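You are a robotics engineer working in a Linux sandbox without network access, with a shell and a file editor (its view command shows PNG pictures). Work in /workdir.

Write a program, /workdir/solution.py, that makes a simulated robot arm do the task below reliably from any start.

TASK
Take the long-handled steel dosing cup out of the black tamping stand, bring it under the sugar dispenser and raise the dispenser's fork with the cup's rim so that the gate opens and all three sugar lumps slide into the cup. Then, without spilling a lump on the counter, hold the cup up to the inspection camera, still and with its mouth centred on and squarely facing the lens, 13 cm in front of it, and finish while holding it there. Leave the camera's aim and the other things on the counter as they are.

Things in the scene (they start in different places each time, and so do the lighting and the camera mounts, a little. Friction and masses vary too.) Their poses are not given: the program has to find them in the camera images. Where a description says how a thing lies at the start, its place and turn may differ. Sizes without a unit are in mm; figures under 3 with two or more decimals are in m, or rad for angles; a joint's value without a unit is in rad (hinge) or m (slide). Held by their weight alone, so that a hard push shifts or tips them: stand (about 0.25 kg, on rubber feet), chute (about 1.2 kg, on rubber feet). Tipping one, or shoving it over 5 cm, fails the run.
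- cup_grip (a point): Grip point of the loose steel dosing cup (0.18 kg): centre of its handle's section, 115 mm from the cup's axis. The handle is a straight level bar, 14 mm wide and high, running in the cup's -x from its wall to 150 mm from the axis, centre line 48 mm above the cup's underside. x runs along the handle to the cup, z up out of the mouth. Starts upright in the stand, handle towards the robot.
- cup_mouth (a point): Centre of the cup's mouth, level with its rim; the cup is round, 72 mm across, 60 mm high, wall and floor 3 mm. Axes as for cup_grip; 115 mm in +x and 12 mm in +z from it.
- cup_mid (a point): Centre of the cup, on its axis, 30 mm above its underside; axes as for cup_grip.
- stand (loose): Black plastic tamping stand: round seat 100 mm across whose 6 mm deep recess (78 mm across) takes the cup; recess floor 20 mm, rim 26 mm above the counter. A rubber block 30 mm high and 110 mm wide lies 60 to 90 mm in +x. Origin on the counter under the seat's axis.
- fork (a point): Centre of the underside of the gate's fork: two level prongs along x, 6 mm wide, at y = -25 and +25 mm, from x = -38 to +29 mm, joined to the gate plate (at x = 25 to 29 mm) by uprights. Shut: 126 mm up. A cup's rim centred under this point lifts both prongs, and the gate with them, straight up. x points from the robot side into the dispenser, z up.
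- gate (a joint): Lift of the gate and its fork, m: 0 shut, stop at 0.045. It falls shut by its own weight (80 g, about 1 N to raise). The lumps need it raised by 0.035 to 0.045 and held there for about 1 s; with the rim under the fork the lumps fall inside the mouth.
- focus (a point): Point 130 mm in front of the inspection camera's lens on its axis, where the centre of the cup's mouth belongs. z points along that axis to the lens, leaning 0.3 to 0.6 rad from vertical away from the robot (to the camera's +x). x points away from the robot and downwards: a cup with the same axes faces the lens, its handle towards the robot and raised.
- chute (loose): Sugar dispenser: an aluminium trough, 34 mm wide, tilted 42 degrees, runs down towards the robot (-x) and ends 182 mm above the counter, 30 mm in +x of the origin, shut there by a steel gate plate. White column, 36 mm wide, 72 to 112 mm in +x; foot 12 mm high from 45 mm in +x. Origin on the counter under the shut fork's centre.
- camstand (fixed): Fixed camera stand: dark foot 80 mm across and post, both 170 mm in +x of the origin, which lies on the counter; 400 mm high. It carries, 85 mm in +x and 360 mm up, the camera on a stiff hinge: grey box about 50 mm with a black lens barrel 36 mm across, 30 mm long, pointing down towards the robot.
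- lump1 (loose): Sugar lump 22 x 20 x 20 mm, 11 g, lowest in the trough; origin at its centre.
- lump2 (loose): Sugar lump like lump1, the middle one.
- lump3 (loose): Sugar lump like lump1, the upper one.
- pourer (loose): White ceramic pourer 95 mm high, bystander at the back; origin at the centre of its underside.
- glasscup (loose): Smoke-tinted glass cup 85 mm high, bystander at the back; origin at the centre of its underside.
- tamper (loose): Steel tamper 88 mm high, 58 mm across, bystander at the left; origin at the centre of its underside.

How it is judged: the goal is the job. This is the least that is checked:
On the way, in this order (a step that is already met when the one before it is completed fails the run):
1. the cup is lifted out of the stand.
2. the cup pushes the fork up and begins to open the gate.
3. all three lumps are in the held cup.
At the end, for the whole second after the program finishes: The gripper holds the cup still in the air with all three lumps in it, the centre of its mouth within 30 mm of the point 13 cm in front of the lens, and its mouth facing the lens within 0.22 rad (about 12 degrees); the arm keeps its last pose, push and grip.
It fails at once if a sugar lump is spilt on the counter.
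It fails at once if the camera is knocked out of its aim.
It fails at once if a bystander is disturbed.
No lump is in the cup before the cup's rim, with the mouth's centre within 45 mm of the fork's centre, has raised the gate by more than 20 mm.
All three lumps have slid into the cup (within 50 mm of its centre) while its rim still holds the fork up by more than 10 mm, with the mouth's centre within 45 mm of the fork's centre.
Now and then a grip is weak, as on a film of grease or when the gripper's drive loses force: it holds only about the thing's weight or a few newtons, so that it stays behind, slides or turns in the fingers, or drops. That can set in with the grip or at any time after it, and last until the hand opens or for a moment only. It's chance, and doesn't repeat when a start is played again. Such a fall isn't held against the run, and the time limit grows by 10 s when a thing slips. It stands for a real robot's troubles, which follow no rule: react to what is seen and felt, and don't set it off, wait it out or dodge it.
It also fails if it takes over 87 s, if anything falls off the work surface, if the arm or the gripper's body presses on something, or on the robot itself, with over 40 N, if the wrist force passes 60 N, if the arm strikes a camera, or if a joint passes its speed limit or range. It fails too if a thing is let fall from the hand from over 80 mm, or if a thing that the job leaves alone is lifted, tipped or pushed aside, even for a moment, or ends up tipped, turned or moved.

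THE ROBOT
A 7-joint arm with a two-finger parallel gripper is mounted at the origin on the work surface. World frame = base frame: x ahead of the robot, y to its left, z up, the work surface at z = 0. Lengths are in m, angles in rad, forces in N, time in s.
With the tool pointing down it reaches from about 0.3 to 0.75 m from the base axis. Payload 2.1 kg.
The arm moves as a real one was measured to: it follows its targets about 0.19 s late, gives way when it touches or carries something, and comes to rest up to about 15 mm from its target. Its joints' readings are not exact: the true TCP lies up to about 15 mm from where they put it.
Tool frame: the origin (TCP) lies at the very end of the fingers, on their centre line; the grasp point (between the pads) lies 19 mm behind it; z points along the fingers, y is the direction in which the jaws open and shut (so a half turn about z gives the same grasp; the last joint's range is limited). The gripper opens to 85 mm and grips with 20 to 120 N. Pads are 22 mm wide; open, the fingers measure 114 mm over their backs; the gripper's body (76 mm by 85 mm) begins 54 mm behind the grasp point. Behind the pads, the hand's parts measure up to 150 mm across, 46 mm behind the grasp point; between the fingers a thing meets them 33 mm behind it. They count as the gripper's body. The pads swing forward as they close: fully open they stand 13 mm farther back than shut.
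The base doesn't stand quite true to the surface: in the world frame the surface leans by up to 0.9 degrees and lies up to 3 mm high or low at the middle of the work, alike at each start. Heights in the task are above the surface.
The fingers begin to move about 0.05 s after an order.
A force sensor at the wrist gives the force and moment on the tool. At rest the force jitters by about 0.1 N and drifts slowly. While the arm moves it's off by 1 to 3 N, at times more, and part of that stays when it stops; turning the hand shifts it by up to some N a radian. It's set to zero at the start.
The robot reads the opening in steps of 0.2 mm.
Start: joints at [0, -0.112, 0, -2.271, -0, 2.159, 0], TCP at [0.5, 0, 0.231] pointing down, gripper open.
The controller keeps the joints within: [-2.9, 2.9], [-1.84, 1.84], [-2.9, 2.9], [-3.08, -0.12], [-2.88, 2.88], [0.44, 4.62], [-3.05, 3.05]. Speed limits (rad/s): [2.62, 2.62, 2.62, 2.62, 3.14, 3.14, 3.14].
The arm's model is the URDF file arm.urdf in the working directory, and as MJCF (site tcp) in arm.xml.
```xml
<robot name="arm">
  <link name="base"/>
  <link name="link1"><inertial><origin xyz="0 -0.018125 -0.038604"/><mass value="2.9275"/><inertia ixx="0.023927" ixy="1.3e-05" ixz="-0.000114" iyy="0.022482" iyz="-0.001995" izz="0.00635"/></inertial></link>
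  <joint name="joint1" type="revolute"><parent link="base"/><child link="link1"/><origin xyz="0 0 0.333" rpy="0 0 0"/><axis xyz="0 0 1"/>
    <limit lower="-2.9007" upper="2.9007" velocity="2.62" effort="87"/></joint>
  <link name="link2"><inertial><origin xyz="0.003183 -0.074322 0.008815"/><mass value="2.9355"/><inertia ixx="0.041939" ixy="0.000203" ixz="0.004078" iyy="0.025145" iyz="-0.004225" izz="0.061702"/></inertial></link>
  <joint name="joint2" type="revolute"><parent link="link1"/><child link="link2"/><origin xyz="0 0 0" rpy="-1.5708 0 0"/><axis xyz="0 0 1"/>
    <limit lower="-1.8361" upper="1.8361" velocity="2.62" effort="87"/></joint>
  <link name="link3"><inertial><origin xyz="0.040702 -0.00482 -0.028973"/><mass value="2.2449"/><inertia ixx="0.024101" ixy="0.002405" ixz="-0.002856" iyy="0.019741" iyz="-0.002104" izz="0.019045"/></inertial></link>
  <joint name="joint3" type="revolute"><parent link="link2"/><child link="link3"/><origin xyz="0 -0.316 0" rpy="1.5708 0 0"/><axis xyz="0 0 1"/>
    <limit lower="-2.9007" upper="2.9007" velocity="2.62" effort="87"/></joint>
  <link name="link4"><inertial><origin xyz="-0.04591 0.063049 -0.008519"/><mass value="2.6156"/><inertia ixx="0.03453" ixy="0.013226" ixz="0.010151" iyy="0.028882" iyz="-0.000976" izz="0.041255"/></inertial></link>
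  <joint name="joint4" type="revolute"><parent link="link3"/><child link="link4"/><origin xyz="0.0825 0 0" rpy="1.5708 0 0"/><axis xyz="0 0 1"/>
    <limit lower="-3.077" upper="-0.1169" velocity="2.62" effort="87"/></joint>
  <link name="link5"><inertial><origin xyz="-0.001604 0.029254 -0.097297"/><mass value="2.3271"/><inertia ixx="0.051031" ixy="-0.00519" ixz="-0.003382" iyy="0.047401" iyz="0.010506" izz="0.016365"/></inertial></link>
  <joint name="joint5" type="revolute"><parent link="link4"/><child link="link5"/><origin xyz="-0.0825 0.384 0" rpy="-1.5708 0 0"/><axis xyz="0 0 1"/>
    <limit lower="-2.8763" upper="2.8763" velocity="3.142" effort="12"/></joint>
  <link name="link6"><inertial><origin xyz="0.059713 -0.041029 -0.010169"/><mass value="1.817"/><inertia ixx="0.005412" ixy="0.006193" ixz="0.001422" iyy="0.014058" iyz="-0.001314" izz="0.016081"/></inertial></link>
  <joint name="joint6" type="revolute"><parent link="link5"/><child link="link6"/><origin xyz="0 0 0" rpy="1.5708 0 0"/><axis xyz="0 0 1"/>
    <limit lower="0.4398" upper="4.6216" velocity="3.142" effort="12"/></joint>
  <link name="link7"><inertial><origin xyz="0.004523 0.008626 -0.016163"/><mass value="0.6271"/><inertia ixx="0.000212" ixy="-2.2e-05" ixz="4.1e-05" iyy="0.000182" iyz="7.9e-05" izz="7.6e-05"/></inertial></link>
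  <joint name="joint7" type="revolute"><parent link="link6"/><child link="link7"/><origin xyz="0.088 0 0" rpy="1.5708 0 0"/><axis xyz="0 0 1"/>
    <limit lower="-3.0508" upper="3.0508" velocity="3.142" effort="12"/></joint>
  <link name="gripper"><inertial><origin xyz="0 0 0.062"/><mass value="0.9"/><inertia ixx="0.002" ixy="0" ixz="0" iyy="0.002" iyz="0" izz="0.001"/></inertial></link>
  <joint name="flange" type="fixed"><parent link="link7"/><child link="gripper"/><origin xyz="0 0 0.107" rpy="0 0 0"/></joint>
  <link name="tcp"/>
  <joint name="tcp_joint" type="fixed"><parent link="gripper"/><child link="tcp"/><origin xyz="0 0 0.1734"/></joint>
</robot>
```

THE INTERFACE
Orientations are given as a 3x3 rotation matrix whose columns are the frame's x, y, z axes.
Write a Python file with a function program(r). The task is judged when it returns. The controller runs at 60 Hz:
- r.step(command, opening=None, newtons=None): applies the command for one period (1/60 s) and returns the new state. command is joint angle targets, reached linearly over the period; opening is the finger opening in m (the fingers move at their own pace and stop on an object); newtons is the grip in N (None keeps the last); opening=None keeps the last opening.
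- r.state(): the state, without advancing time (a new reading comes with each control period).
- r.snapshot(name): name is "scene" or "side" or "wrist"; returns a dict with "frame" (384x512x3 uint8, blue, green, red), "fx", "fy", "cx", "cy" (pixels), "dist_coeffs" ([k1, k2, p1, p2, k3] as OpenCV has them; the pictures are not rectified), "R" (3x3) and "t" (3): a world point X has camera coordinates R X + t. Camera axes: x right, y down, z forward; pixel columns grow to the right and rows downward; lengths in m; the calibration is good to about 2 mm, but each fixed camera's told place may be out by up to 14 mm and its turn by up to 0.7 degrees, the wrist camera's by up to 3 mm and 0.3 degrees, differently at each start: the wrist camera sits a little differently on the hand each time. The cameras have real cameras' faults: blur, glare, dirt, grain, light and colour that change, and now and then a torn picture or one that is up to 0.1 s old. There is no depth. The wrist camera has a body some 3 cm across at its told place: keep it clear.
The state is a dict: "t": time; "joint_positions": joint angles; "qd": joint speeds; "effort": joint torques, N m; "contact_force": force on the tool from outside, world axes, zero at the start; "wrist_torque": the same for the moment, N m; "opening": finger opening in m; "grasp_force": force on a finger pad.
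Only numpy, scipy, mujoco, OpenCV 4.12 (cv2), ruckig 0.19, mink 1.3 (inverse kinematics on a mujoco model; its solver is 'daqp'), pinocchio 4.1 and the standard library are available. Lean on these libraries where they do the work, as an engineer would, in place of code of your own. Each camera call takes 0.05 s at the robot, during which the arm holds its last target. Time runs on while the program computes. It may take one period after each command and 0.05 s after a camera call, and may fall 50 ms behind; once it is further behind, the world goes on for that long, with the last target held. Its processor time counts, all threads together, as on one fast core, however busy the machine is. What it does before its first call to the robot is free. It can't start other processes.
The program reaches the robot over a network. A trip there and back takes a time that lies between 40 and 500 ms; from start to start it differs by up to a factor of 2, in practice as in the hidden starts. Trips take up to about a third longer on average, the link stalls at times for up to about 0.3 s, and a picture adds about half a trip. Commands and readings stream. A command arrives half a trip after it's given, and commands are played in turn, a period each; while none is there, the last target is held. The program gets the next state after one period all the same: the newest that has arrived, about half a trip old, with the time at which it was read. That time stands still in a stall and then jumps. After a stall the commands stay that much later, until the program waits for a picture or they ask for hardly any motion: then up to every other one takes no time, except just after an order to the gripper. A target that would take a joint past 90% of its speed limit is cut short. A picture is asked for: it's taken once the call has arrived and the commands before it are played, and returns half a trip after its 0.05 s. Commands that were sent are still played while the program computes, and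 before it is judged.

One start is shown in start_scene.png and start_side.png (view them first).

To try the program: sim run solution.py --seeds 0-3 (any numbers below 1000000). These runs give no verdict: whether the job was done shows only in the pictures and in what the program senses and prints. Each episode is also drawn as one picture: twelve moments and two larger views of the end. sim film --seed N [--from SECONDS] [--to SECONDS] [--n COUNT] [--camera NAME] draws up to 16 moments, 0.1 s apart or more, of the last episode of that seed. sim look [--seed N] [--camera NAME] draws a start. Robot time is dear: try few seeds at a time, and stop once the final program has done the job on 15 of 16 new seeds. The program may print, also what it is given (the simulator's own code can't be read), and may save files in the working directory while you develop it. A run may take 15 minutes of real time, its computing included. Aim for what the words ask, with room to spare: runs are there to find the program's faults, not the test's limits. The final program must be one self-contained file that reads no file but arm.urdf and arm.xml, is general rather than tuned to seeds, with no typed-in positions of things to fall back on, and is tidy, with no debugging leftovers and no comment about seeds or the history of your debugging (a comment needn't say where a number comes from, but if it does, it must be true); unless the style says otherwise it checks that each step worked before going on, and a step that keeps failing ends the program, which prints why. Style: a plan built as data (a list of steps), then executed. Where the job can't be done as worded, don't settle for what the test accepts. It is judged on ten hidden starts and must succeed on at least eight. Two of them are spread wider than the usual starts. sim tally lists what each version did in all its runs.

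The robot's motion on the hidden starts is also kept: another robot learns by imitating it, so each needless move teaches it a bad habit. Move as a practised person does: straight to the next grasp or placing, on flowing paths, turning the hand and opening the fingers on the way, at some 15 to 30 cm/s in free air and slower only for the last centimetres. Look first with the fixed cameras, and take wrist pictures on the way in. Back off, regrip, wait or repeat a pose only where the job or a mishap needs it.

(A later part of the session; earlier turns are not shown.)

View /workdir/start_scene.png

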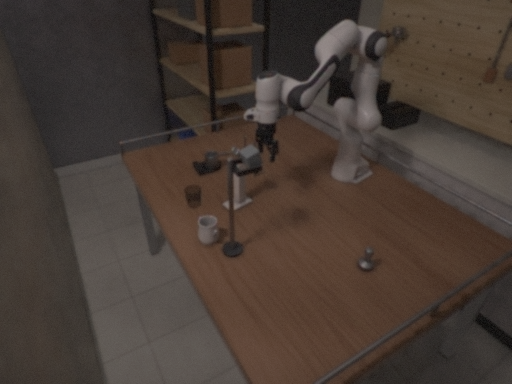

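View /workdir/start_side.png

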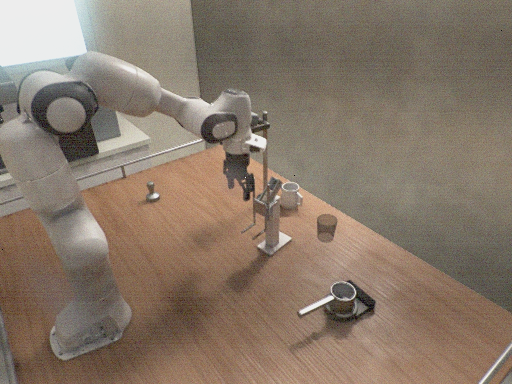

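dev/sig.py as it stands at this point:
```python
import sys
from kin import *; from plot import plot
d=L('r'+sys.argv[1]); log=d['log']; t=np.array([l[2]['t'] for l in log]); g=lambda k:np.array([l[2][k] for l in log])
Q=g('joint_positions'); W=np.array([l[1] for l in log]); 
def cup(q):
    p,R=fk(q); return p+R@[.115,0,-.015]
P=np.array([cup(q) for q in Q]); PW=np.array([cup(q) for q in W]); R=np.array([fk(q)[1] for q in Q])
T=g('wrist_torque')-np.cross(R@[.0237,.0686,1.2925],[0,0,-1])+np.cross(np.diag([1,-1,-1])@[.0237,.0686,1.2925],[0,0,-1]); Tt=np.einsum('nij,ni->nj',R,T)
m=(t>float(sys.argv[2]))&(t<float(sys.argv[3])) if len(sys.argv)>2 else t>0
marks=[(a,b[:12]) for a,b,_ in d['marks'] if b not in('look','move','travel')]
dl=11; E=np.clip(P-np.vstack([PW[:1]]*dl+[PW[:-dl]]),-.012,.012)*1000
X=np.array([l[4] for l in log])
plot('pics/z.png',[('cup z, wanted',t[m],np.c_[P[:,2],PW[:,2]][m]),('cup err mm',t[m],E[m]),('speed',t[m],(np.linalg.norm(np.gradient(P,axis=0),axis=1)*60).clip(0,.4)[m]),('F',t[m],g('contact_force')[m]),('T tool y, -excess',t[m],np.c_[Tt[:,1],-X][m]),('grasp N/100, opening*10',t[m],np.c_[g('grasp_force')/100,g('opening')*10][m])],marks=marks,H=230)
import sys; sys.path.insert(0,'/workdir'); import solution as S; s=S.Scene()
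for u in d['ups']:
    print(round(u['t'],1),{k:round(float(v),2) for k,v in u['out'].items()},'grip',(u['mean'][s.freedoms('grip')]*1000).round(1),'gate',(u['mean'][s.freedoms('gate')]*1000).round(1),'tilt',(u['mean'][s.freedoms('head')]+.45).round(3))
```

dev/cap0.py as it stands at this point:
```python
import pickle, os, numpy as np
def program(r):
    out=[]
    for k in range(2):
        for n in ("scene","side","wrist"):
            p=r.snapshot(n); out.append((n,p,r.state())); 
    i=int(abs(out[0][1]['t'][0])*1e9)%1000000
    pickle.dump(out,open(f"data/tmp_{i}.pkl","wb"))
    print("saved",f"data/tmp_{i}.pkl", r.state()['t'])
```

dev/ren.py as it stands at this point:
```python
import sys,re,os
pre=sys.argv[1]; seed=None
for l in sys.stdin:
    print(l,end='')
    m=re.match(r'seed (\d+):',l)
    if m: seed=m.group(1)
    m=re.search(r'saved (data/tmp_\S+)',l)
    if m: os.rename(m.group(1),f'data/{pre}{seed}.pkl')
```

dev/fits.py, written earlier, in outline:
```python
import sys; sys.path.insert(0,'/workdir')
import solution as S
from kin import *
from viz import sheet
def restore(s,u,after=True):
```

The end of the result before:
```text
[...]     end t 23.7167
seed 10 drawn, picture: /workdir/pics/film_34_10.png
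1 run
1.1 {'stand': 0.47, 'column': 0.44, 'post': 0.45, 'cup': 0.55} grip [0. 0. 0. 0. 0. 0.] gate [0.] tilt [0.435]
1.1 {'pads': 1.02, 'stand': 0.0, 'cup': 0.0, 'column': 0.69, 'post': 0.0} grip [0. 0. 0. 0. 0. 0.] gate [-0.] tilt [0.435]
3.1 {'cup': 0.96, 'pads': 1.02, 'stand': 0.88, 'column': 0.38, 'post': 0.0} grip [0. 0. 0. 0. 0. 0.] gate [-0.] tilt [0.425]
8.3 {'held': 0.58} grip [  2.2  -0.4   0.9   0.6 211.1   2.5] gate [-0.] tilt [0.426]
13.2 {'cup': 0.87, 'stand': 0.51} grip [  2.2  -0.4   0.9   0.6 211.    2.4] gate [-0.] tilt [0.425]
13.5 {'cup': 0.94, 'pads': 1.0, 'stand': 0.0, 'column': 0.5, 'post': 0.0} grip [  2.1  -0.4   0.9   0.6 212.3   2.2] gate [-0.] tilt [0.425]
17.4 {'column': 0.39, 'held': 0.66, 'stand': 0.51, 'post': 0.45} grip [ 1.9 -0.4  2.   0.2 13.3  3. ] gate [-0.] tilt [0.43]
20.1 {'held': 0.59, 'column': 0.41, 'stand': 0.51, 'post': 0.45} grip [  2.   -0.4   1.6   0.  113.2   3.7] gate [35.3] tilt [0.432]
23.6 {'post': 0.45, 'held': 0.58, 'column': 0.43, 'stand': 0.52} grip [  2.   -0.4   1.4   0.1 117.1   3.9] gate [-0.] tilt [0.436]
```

```bash
cd /workdir && export OMP_NUM_THREADS=1 OPENBLAS_NUM_THREADS=1; cp pics/z.png pics/z10.png; python dev/sig.py 9 12 20 > /dev/null
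```

View /workdir/pics/z.png

View /workdir/pics/z10.png

View /workdir/pics/film_33_9.png

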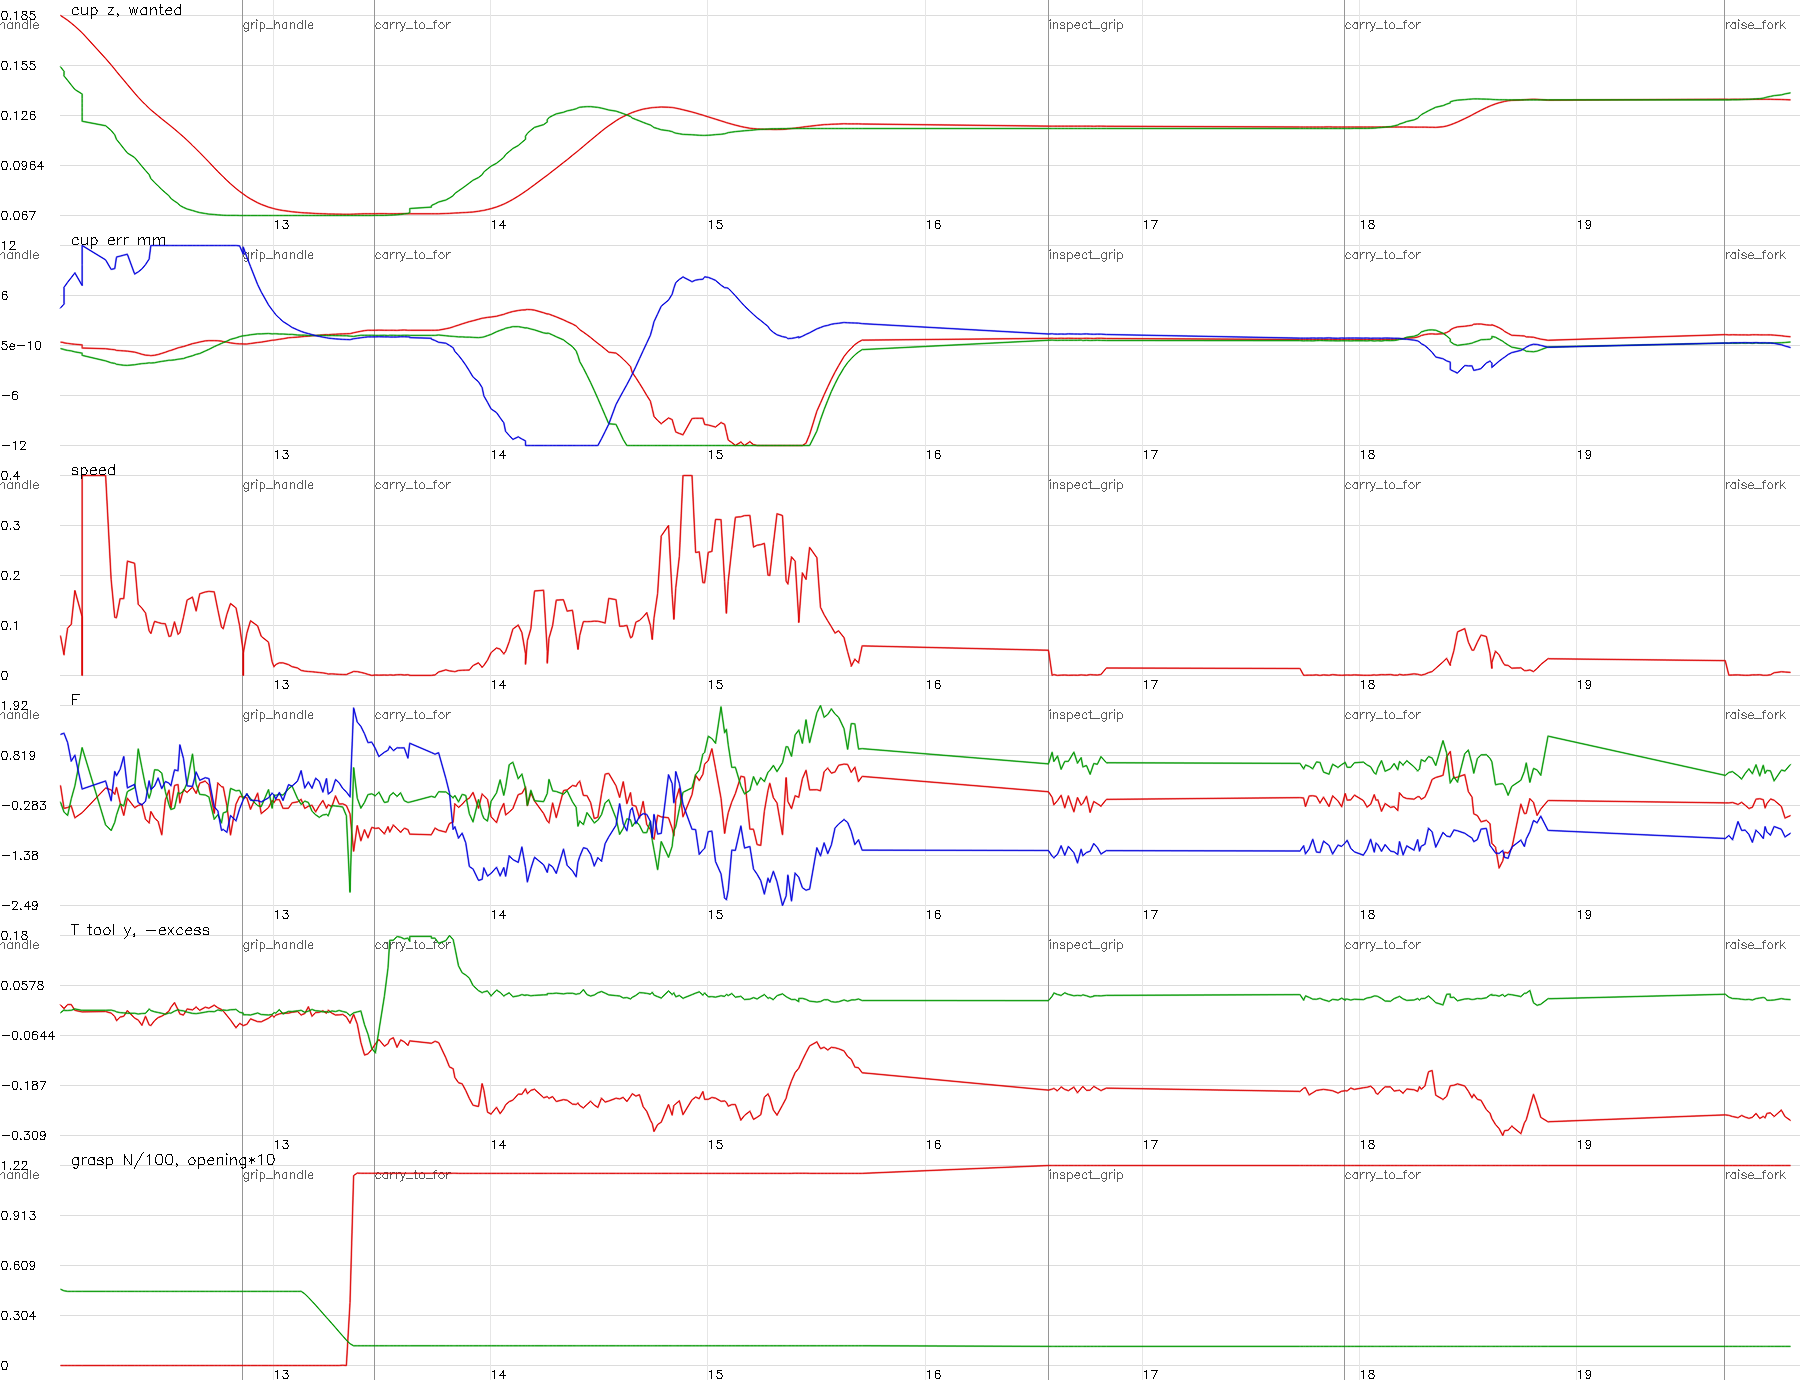

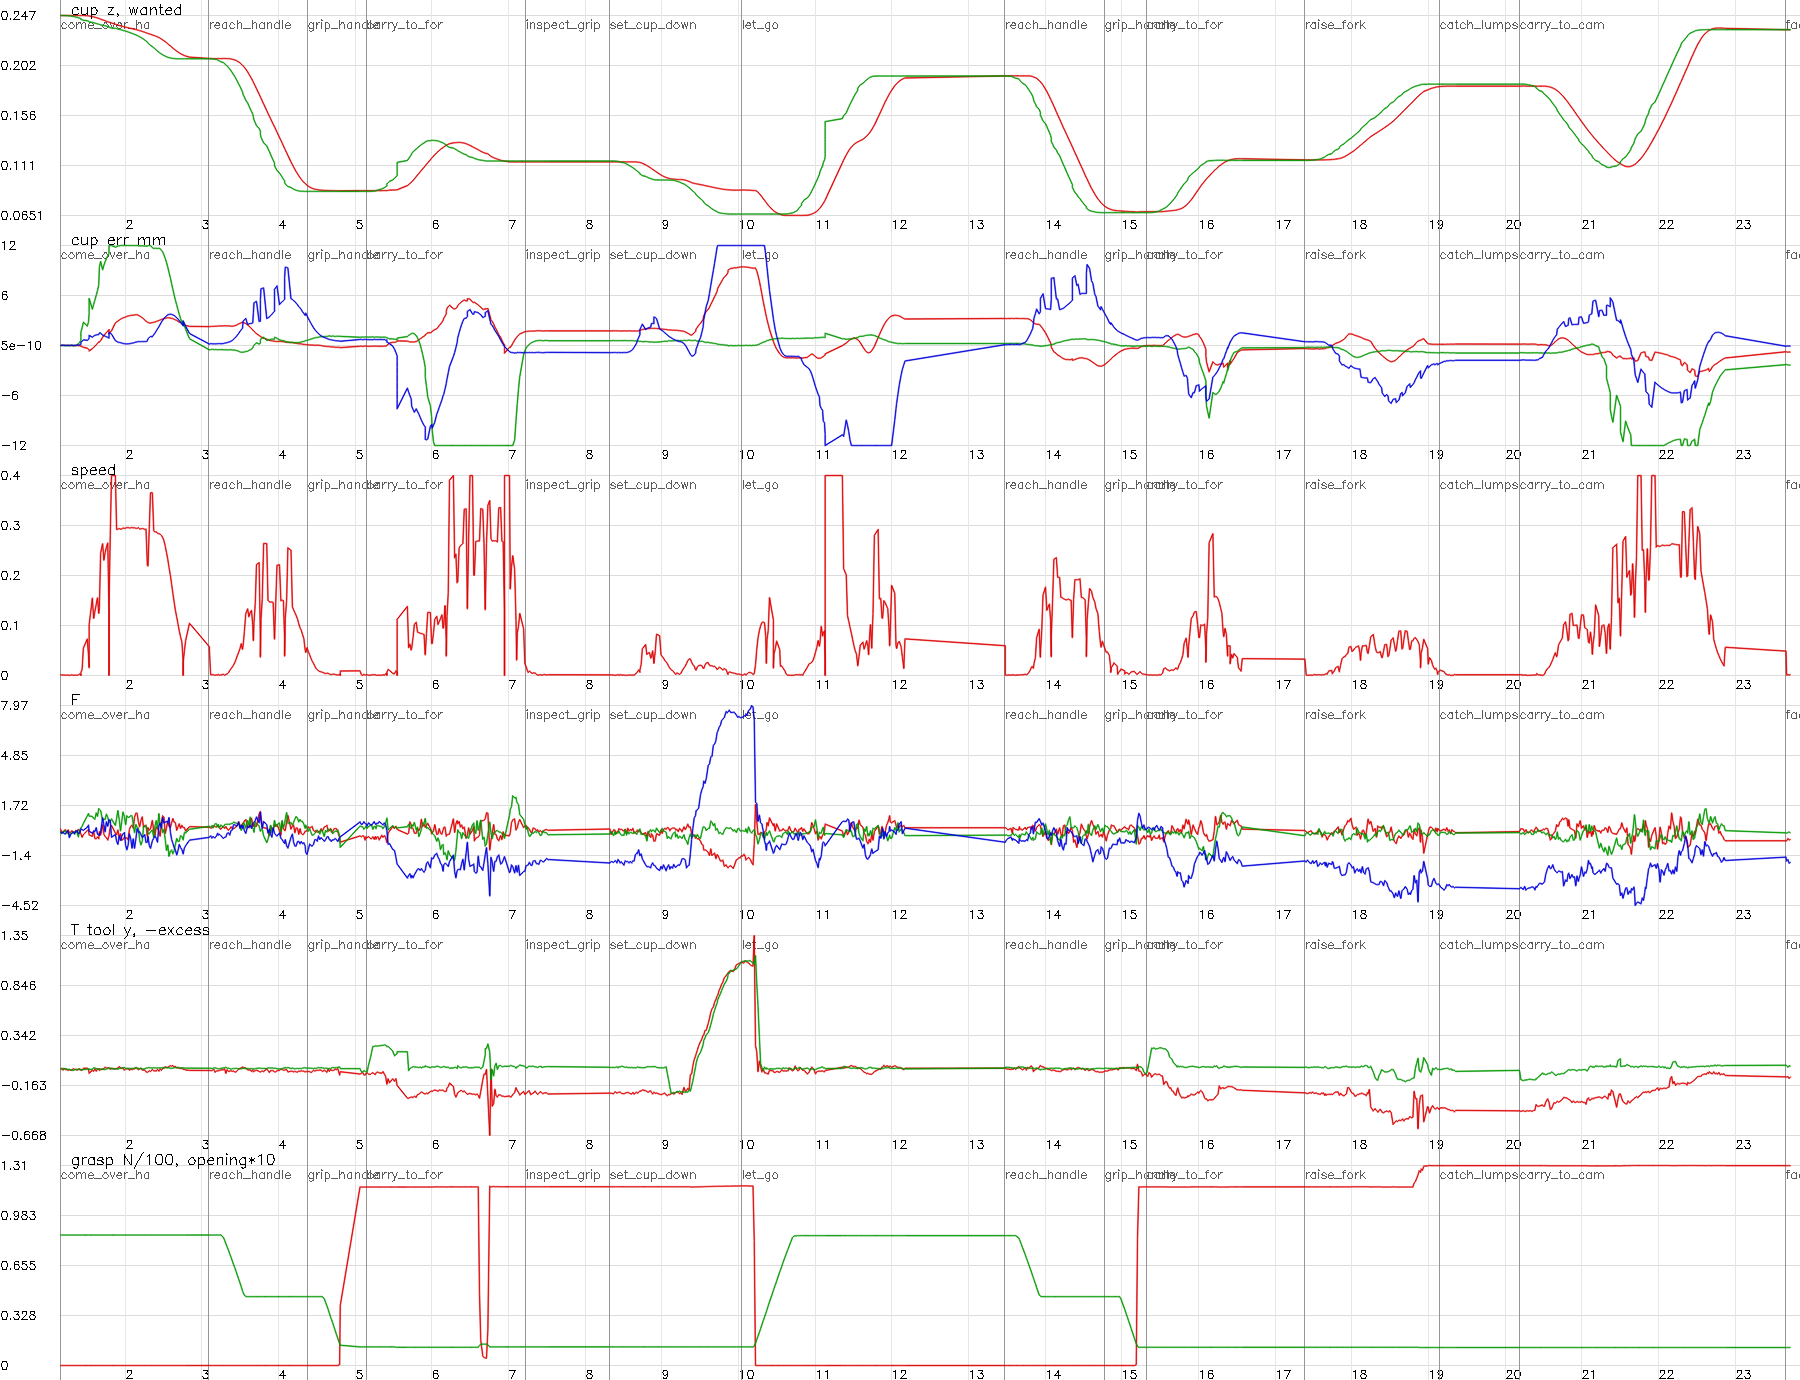

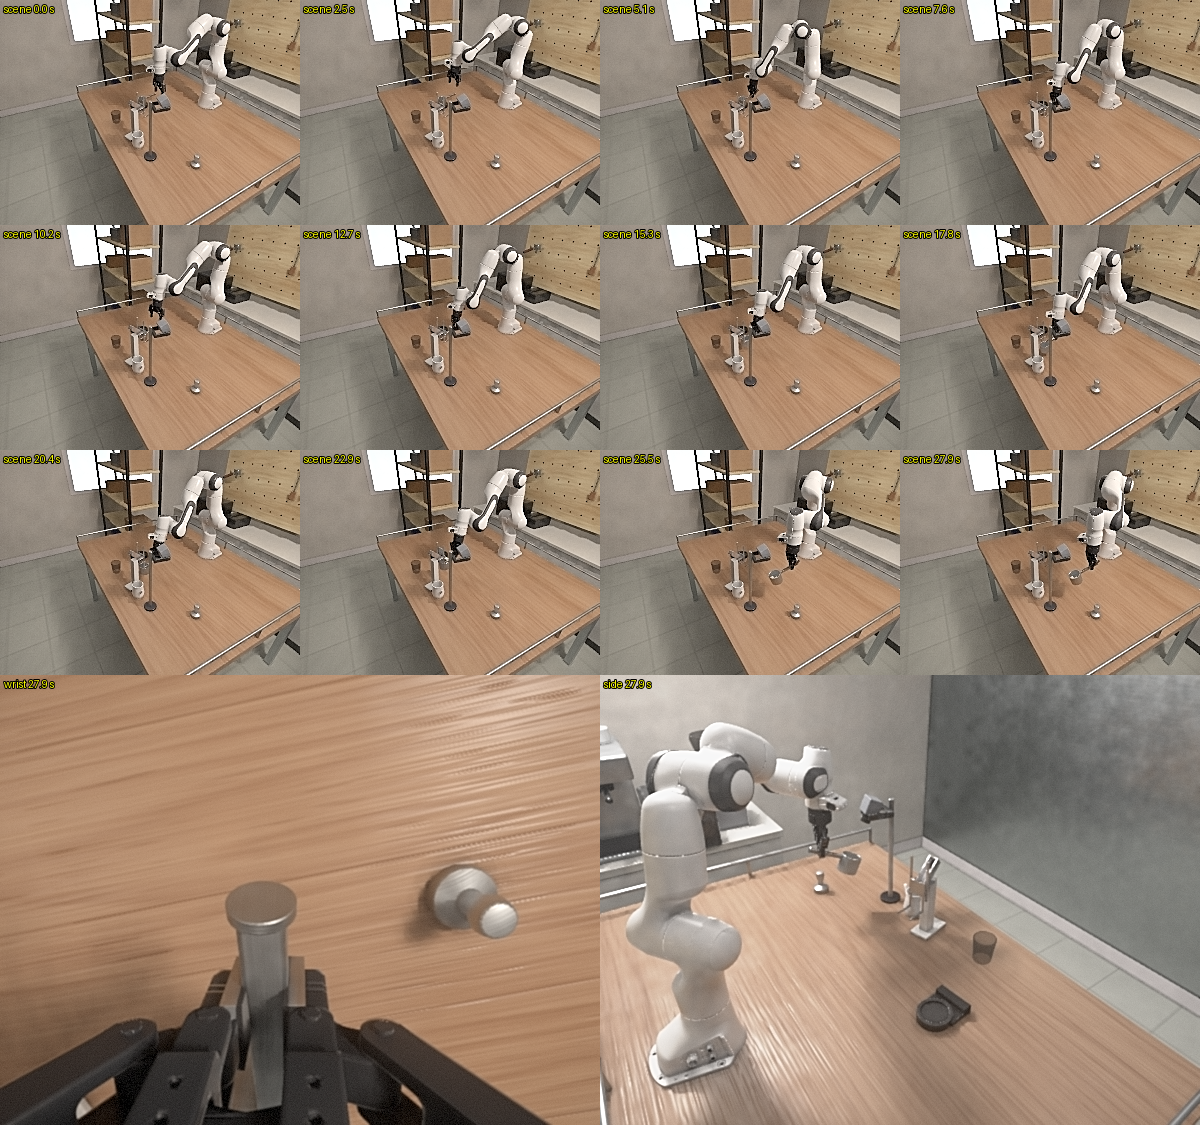

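```bash
cd /workdir && export OMP_NUM_THREADS=1 OPENBLAS_NUM_THREADS=1; cat dev/t_search.py; cat dev/viz.py; sim run dev/cap0.py --seeds 16-39 | python dev/ren.py s | tail -3
```

```text
import time,glob,re
from fits import *
for i in sorted(int(re.findall(r'\d+',f)[0]) for f in glob.glob('data/s[0-9]*.pkl')):
  d=L(f's{i}')
  class R:
    def state(s): return d[0][2]
    def snapshot(s,n): return next(p for m,p,_ in d if m==n)
  j=S.Job(R()); U=j.scene.update; outs=[]
  j.scene.update=lambda *a:(outs.append(U(*a)),outs[-1])[1]; t0=time.process_time()
  try: j.find_things()
  except S.Failed as e: print('FAIL',e)
  txt=''
  for b in('cup','chute','post'):
    F=j.where(b); txt+=f' | {F[0,3]:.3f} {F[1,3]:+.3f} {S.heading(F):+.2f}'
  print(f'{i:3d}',txt,f"tilt {j.scene.mean[j.scene.freedoms('head')][0]+.45:.2f} lean {j.lean:.2f}",*[np.round(list(o.values()),2) for o in outs],f'{time.process_time()-t0:.2f}')
import cv2,numpy as np
def overlay(s,p,bodies,roi=None,k=3,label=''):
    s.pose_all(p.joints); f=p.frame.astype(np.float32); 
    if roi is None: roi={'side':(150,70,440,330),'scene':(140,90,400,350),'wrist':(0,0,512,384)}[p.name]
    x0,y0,x1,y1=roi; c=f[max(y0,0):y1,max(x0,0):x1]; x0=max(x0,0); y0=max(y0,0); c=np.uint8(np.clip(c/np.percentile(c,99)*240,0,255))
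    im=cv2.resize(c,None,fx=k,fy=k,interpolation=cv2.INTER_CUBIC)
    if bodies:
        u=s.outline(p,bodies)[2]
        for a in (u-(x0,y0)+.5)*k-.5: cv2.circle(im,tuple(np.round(a*8).astype(int)),5,(0,255,0),-1,cv2.LINE_AA,3)
    cv2.putText(im,label,(5,22),0,.7,(0,255,255),2); return im
def sheet(fn,ims,cols):
    H=max(i.shape[0] for i in ims); W=max(i.shape[1] for i in ims)
    ims=[cv2.copyMakeBorder(i,0,H-i.shape[0],0,W-i.shape[1],0) for i in ims]; ims+=[0*ims[0]]*(-len(ims)%cols)
    cv2.imwrite(fn,np.vstack([np.hstack(ims[i:i+cols]) for i in range(0,len(ims),cols)]))
  printed:
    saved data/tmp_555101.pkl 1.4
24 run
```

```bash
cd /workdir && export OMP_NUM_THREADS=1 OPENBLAS_NUM_THREADS=1; python dev/t_search.py; cat > dev/top.py <<'E'
import sys
from fits import *
ims=[]
for i in range(int(sys.argv[1]),int(sys.argv[2])):
  d=L(f's{i}')
  class R:
    def state(s): return d[0][2]
    def snapshot(s,n): return next(p for m,p,_ in d if m==n)
  j=S.Job(R())
  try: j.find_things()
  except S.Failed as e: print(i,e)
  s=j.scene; p=S.Picture('scene',R().snapshot('scene'),j.arm.joints); s.arrange(p.joints)
  k=3.2; c=s.project(p,np.array([[.62,.1,.05]]))[0]; A=np.float32([[k,0,300-k*c[0]],[0,k,230-k*c[1]]])*1.0; A[:, :]*=.75
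  im=cv2.warpAffine(p.frame,A,(450,350),flags=cv2.INTER_CUBIC).astype(np.float32); im=np.uint8(np.clip(im/np.percentile(im,99)*240,0,255))
  for a in s.outline(p,('stand','cup','handle','chute','trough','gate','post','bracket','head')).pixels[::3]@A[:,:2].T+A[:,2]: cv2.circle(im,tuple(np.round(a*8).astype(int)),3,(0,255,0),-1,cv2.LINE_AA,3)
  for x in np.arange(.3,.91,.1):
    for y in np.arange(-.4,.61,.1):
      a=s.project(p,np.array([[x,y,0]]))[0]@A[:,:2].T+A[:,2]; cv2.circle(im,tuple(a.astype(int)),2,(0,0,255) if abs(x-.5)<.01 or abs(y-.4)<.01 else (255,0,0),-1)
  cv2.putText(im,str(i),(5,20),0,.6,(0,255,255),2); ims.append(im)
sheet('pics/z.png',ims,4)
E
python dev/top.py 16 32
```

View /workdir/pics/z.png

```text
  0  | 0.550 -0.248 -0.10 | 0.557 -0.002 +0.31 | 0.724 +0.276 -0.17 tilt 0.46 lean 0.15 [0.56 0.47 0.5  0.57] [1.04 0.74 0.   0.78 0.  ] 1.00
  1  | 0.621 -0.058 +0.09 | 0.625 -0.272 +0.08 | 0.804 +0.273 +0.00 tilt 0.55 lean 0.15 [0.51 0.49 0.51 0.67] [1.01 0.72 0.87 0.   0.  ] 1.06
  2  | 0.486 +0.337 +0.00 | 0.612 -0.034 -0.53 | 0.656 -0.264 -0.16 tilt 0.35 lean 0.15 [0.52 0.48 0.47 0.62] [1.03 0.16 0.   0.73 0.  ] 0.72
  3  | 0.579 -0.089 -0.03 | 0.645 -0.256 -0.14 | 0.747 +0.198 -0.01 tilt 0.47 lean 0.15 [0.54 0.49 0.55 0.58] [0.94 0.81 0.82 0.   0.  ] 0.83
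  4  | 0.609 +0.259 -0.01 | 0.595 -0.036 +0.25 | 0.777 -0.338 +0.00 tilt 0.39 lean 0.15 [0.33 0.36 0.38 0.5 ] [0.94 0.91 0.   0.75 0.  ] 0.67
  5  | 0.582 -0.339 -0.15 | 0.633 +0.252 -0.16 | 0.752 -0.092 -0.14 tilt 0.30 lean 0.15 [0.51 0.38 0.49 0.63] [1.02 0.   0.   0.   0.84] 0.75
  6  | 0.571 -0.259 -0.17 | 0.608 +0.270 -0.08 | 0.762 +0.093 +0.13 tilt 0.49 lean 0.15 [0.58 0.41 0.47 0.64] [0.95 0.5  0.   0.   0.04] 0.94
  7  | 0.538 -0.292 +0.06 | 0.487 +0.008 -0.04 | 0.691 +0.319 -0.07 tilt 0.46 lean 0.15 [0.54 0.48 0.42 0.52] [1.01 0.   0.   0.79 0.  ] 0.79
  8  | 0.589 +0.269 +0.09 | 0.581 -0.311 +0.14 | 0.798 -0.089 -0.08 tilt 0.44 lean 0.15 [0.43 0.45 0.43 0.68] [1.   0.87 0.   0.   0.  ] 0.94
  9  | 0.507 -0.249 +0.22 | 0.638 +0.049 +0.29 | 0.737 +0.314 -0.20 tilt 0.40 lean 0.15 [0.49 0.46 0.53 0.7 ] [1.02 0.58 0.   0.68 0.  ] 0.91
 10  | 0.625 -0.293 -0.32 | 0.633 -0.010 -0.08 | 0.837 +0.248 -0.07 tilt 0.45 lean 0.15 [0.48 0.44 0.47 0.55] [1.   0.   0.   0.74 0.  ] 0.93
 11  | 0.600 -0.051 +0.39 | 0.603 +0.169 -0.26 | 0.773 -0.381 +0.00 tilt 0.56 lean 0.15 [0.42 0.4  0.49 0.52] [0.96 0.78 0.85 0.   0.  ] 0.80
 12  | 0.544 -0.184 -0.17 | 0.586 +0.017 +0.00 | 0.660 +0.424 +0.02 tilt 0.39 lean 0.15 [0.6  0.44 0.54 0.66] [0.93 0.75 0.84 0.85 0.  ] 0.89
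 13  | 0.613 -0.331 -0.11 | 0.569 -0.080 -0.45 | 0.775 +0.281 +0.08 tilt 0.34 lean 0.15 [0.56 0.52 0.5  0.66] [0.97 0.   0.   0.71 0.  ] 0.91
 14  | 0.560 -0.102 +0.25 | 0.570 -0.308 +0.12 | 0.738 +0.155 -0.12 tilt 0.52 lean 0.15 [0.47 0.52 0.51 0.64] [0.91 0.65 0.79 0.   0.  ] 0.81
 15  | 0.511 +0.384 -0.27 | 0.587 -0.209 +0.38 | 0.669 +0.068 +0.13 tilt 0.55 lean 0.15 [0.45 0.51 0.37 0.6 ] [0.84 0.   0.   0.19 0.89] 0.77
FAIL the pictures don't clearly show the camera stand
 16  | 0.554 -0.390 +0.00 | 0.585 +0.034 -0.15 | 0.652 -0.785 +1.05 tilt 0.45 lean 0.00 [0.6  0.41 0.18 0.63] 0.72
 17  | 0.560 +0.244 -0.03 | 0.645 -0.285 +0.13 | 0.682 -0.039 +0.00 tilt 0.58 lean 0.15 [0.4  0.39 0.44 0.6 ] [1.05 0.79 0.79 0.   0.93] 0.76
 18  | 0.495 +0.204 -0.14 | 0.525 -0.380 +0.05 | 0.709 -0.091 +0.08 tilt 0.52 lean 0.15 [0.4  0.44 0.48 0.64] [0.98 0.56 0.81 0.   0.84] 0.69
FAIL the pictures don't clearly show the camera stand
 19  | 0.603 +0.025 -0.30 | 0.620 -0.199 -0.30 | 0.663 -0.142 +0.00 tilt 0.45 lean 0.00 [0.55 0.55 0.1  0.54] 0.68
 20  | 0.540 +0.184 +0.17 | 0.578 -0.269 -0.14 | 0.719 -0.159 -0.08 tilt 0.37 lean 0.15 [0.4  0.43 0.36 0.63] [0.93 0.8  0.78 0.   0.36] 1.05
 21  | 0.524 -0.259 -0.34 | 0.524 +0.235 -0.30 | 0.671 +0.073 +0.09 tilt 0.37 lean 0.15 [0.36 0.37 0.41 0.51] [0.96 0.72 0.   0.81 0.91] 1.14
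 22  | 0.563 -0.362 +0.02 | 0.570 +0.301 +0.25 | 0.763 -0.066 -0.16 tilt 0.46 lean 0.15 [0.59 0.53 0.57 0.63] [1.02 0.   0.   0.   0.06] 0.67
 23  | 0.605 +0.266 -0.16 | 0.631 +0.005 +0.14 | 0.779 -0.356 -0.04 tilt 0.49 lean 0.15 [0.42 0.43 0.51 0.55] [0.97 0.87 0.   0.48 0.  ] 0.69
 24  | 0.552 +0.250 -0.16 | 0.557 -0.060 -0.13 | 0.759 -0.333 -0.06 tilt 0.43 lean 0.15 [0.53 0.48 0.5  0.64] [0.94 0.9  0.73 0.78 0.  ] 0.80
 25  | 0.522 -0.391 -0.04 | 0.558 -0.087 +0.16 | 0.695 +0.221 +0.15 tilt 0.48 lean 0.15 [0.54 0.45 0.4  0.6 ] [1.  0.  0.  0.5 0. ] 0.68
 26  | 0.575 -0.066 +0.26 | 0.543 -0.398 -0.13 | 0.717 +0.204 -0.13 tilt 0.45 lean 0.15 [0.49 0.47 0.46 0.59] [1.03 0.69 0.71 0.   0.  ] 0.70
 27  | 0.541 +0.180 +0.02 | 0.625 -0.071 -0.15 | 0.676 -0.405 -0.13 tilt 0.30 lean 0.15 [0.52 0.47 0.52 0.69] [0.93 0.67 0.78 0.66 0.  ] 0.76
 28  | 0.532 -0.084 -0.35 | 0.639 -0.230 +0.33 | 0.762 +0.270 +0.15 tilt 0.59 lean 0.15 [0.57 0.54 0.47 0.6 ] [0.62 0.37 0.88 0.   0.  ] 0.72
 29  | 0.503 +0.221 +0.02 | 0.591 -0.030 -0.30 | 0.670 -0.394 +0.06 tilt 0.36 lean 0.15 [0.48 0.47 0.47 0.64] [0.83 0.53 0.69 0.65 0.  ] 0.78
 30  | 0.551 -0.192 +0.09 | 0.503 +0.332 -0.26 | 0.748 +0.133 +0.04 tilt 0.39 lean 0.15 [0.56 0.42 0.5  0.7 ] [0.76 0.63 0.85 0.62 0.  ] 0.83
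 31  | 0.593 -0.295 -0.10 | 0.609 +0.021 -0.11 | 0.748 +0.323 +0.20 tilt 0.50 lean 0.15 [0.45 0.41 0.47 0.59] [0.97 0.42 0.   0.77 0.  ] 0.74
 32  | 0.587 +0.416 -0.21 | 0.660 -0.237 +0.48 | 0.799 +0.142 -0.00 tilt 0.42 lean 0.15 [0.52 0.51 0.55 0.62] [1.04 0.   0.   0.   0.  ] 0.68
 33  | 0.480 -0.351 +0.00 | 0.588 -0.092 +0.12 | 0.665 +0.221 -0.19 tilt 0.51 lean 0.15 [0.49 0.44 0.54 0.64] [1.   0.   0.   0.75 0.  ] 0.68
 34  | 0.491 +0.214 +0.24 | 0.541 -0.301 -0.05 | 0.701 -0.080 +0.06 tilt 0.32 lean 0.15 [0.4  0.56 0.47 0.6 ] [1.02 0.81 0.8  0.   0.85] 0.70
 35  | 0.585 -0.124 +0.05 | 0.603 +0.302 -0.23 | 0.741 -0.355 +0.17 tilt 0.43 lean 0.15 [0.49 0.41 0.48 0.68] [0.77 0.73 0.73 0.   0.  ] 0.78
 36  | 0.609 +0.052 -0.17 | 0.557 +0.287 +0.20 | 0.745 -0.276 -0.04 tilt 0.32 lean 0.15 [0.57 0.53 0.52 0.59] [0.91 0.6  0.86 0.   0.  ] 0.92
 37  | 0.538 +0.361 +0.02 | 0.565 -0.089 +0.05 | 0.668 -0.260 +0.06 tilt 0.33 lean 0.15 [0.45 0.49 0.41 0.61] [1.05 0.   0.   0.84 0.  ] 0.82
 38  | 0.502 +0.219 +0.03 | 0.494 -0.253 +0.41 | 0.707 -0.123 -0.16 tilt 0.38 lean 0.15 [0.48 0.59 0.47 0.64] [0.99 0.8  0.74 0.73 0.84] 0.74
 39  | 0.532 +0.127 +0.10 | 0.566 +0.350 -0.17 | 0.730 -0.169 +0.05 tilt 0.46 lean 0.15 [0.41 0.39 0.51 0.55] [0.76 0.75 0.91 0.   0.36] 0.68
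16 the pictures don't clearly show the camera stand
19 the pictures don't clearly show the camera stand
```

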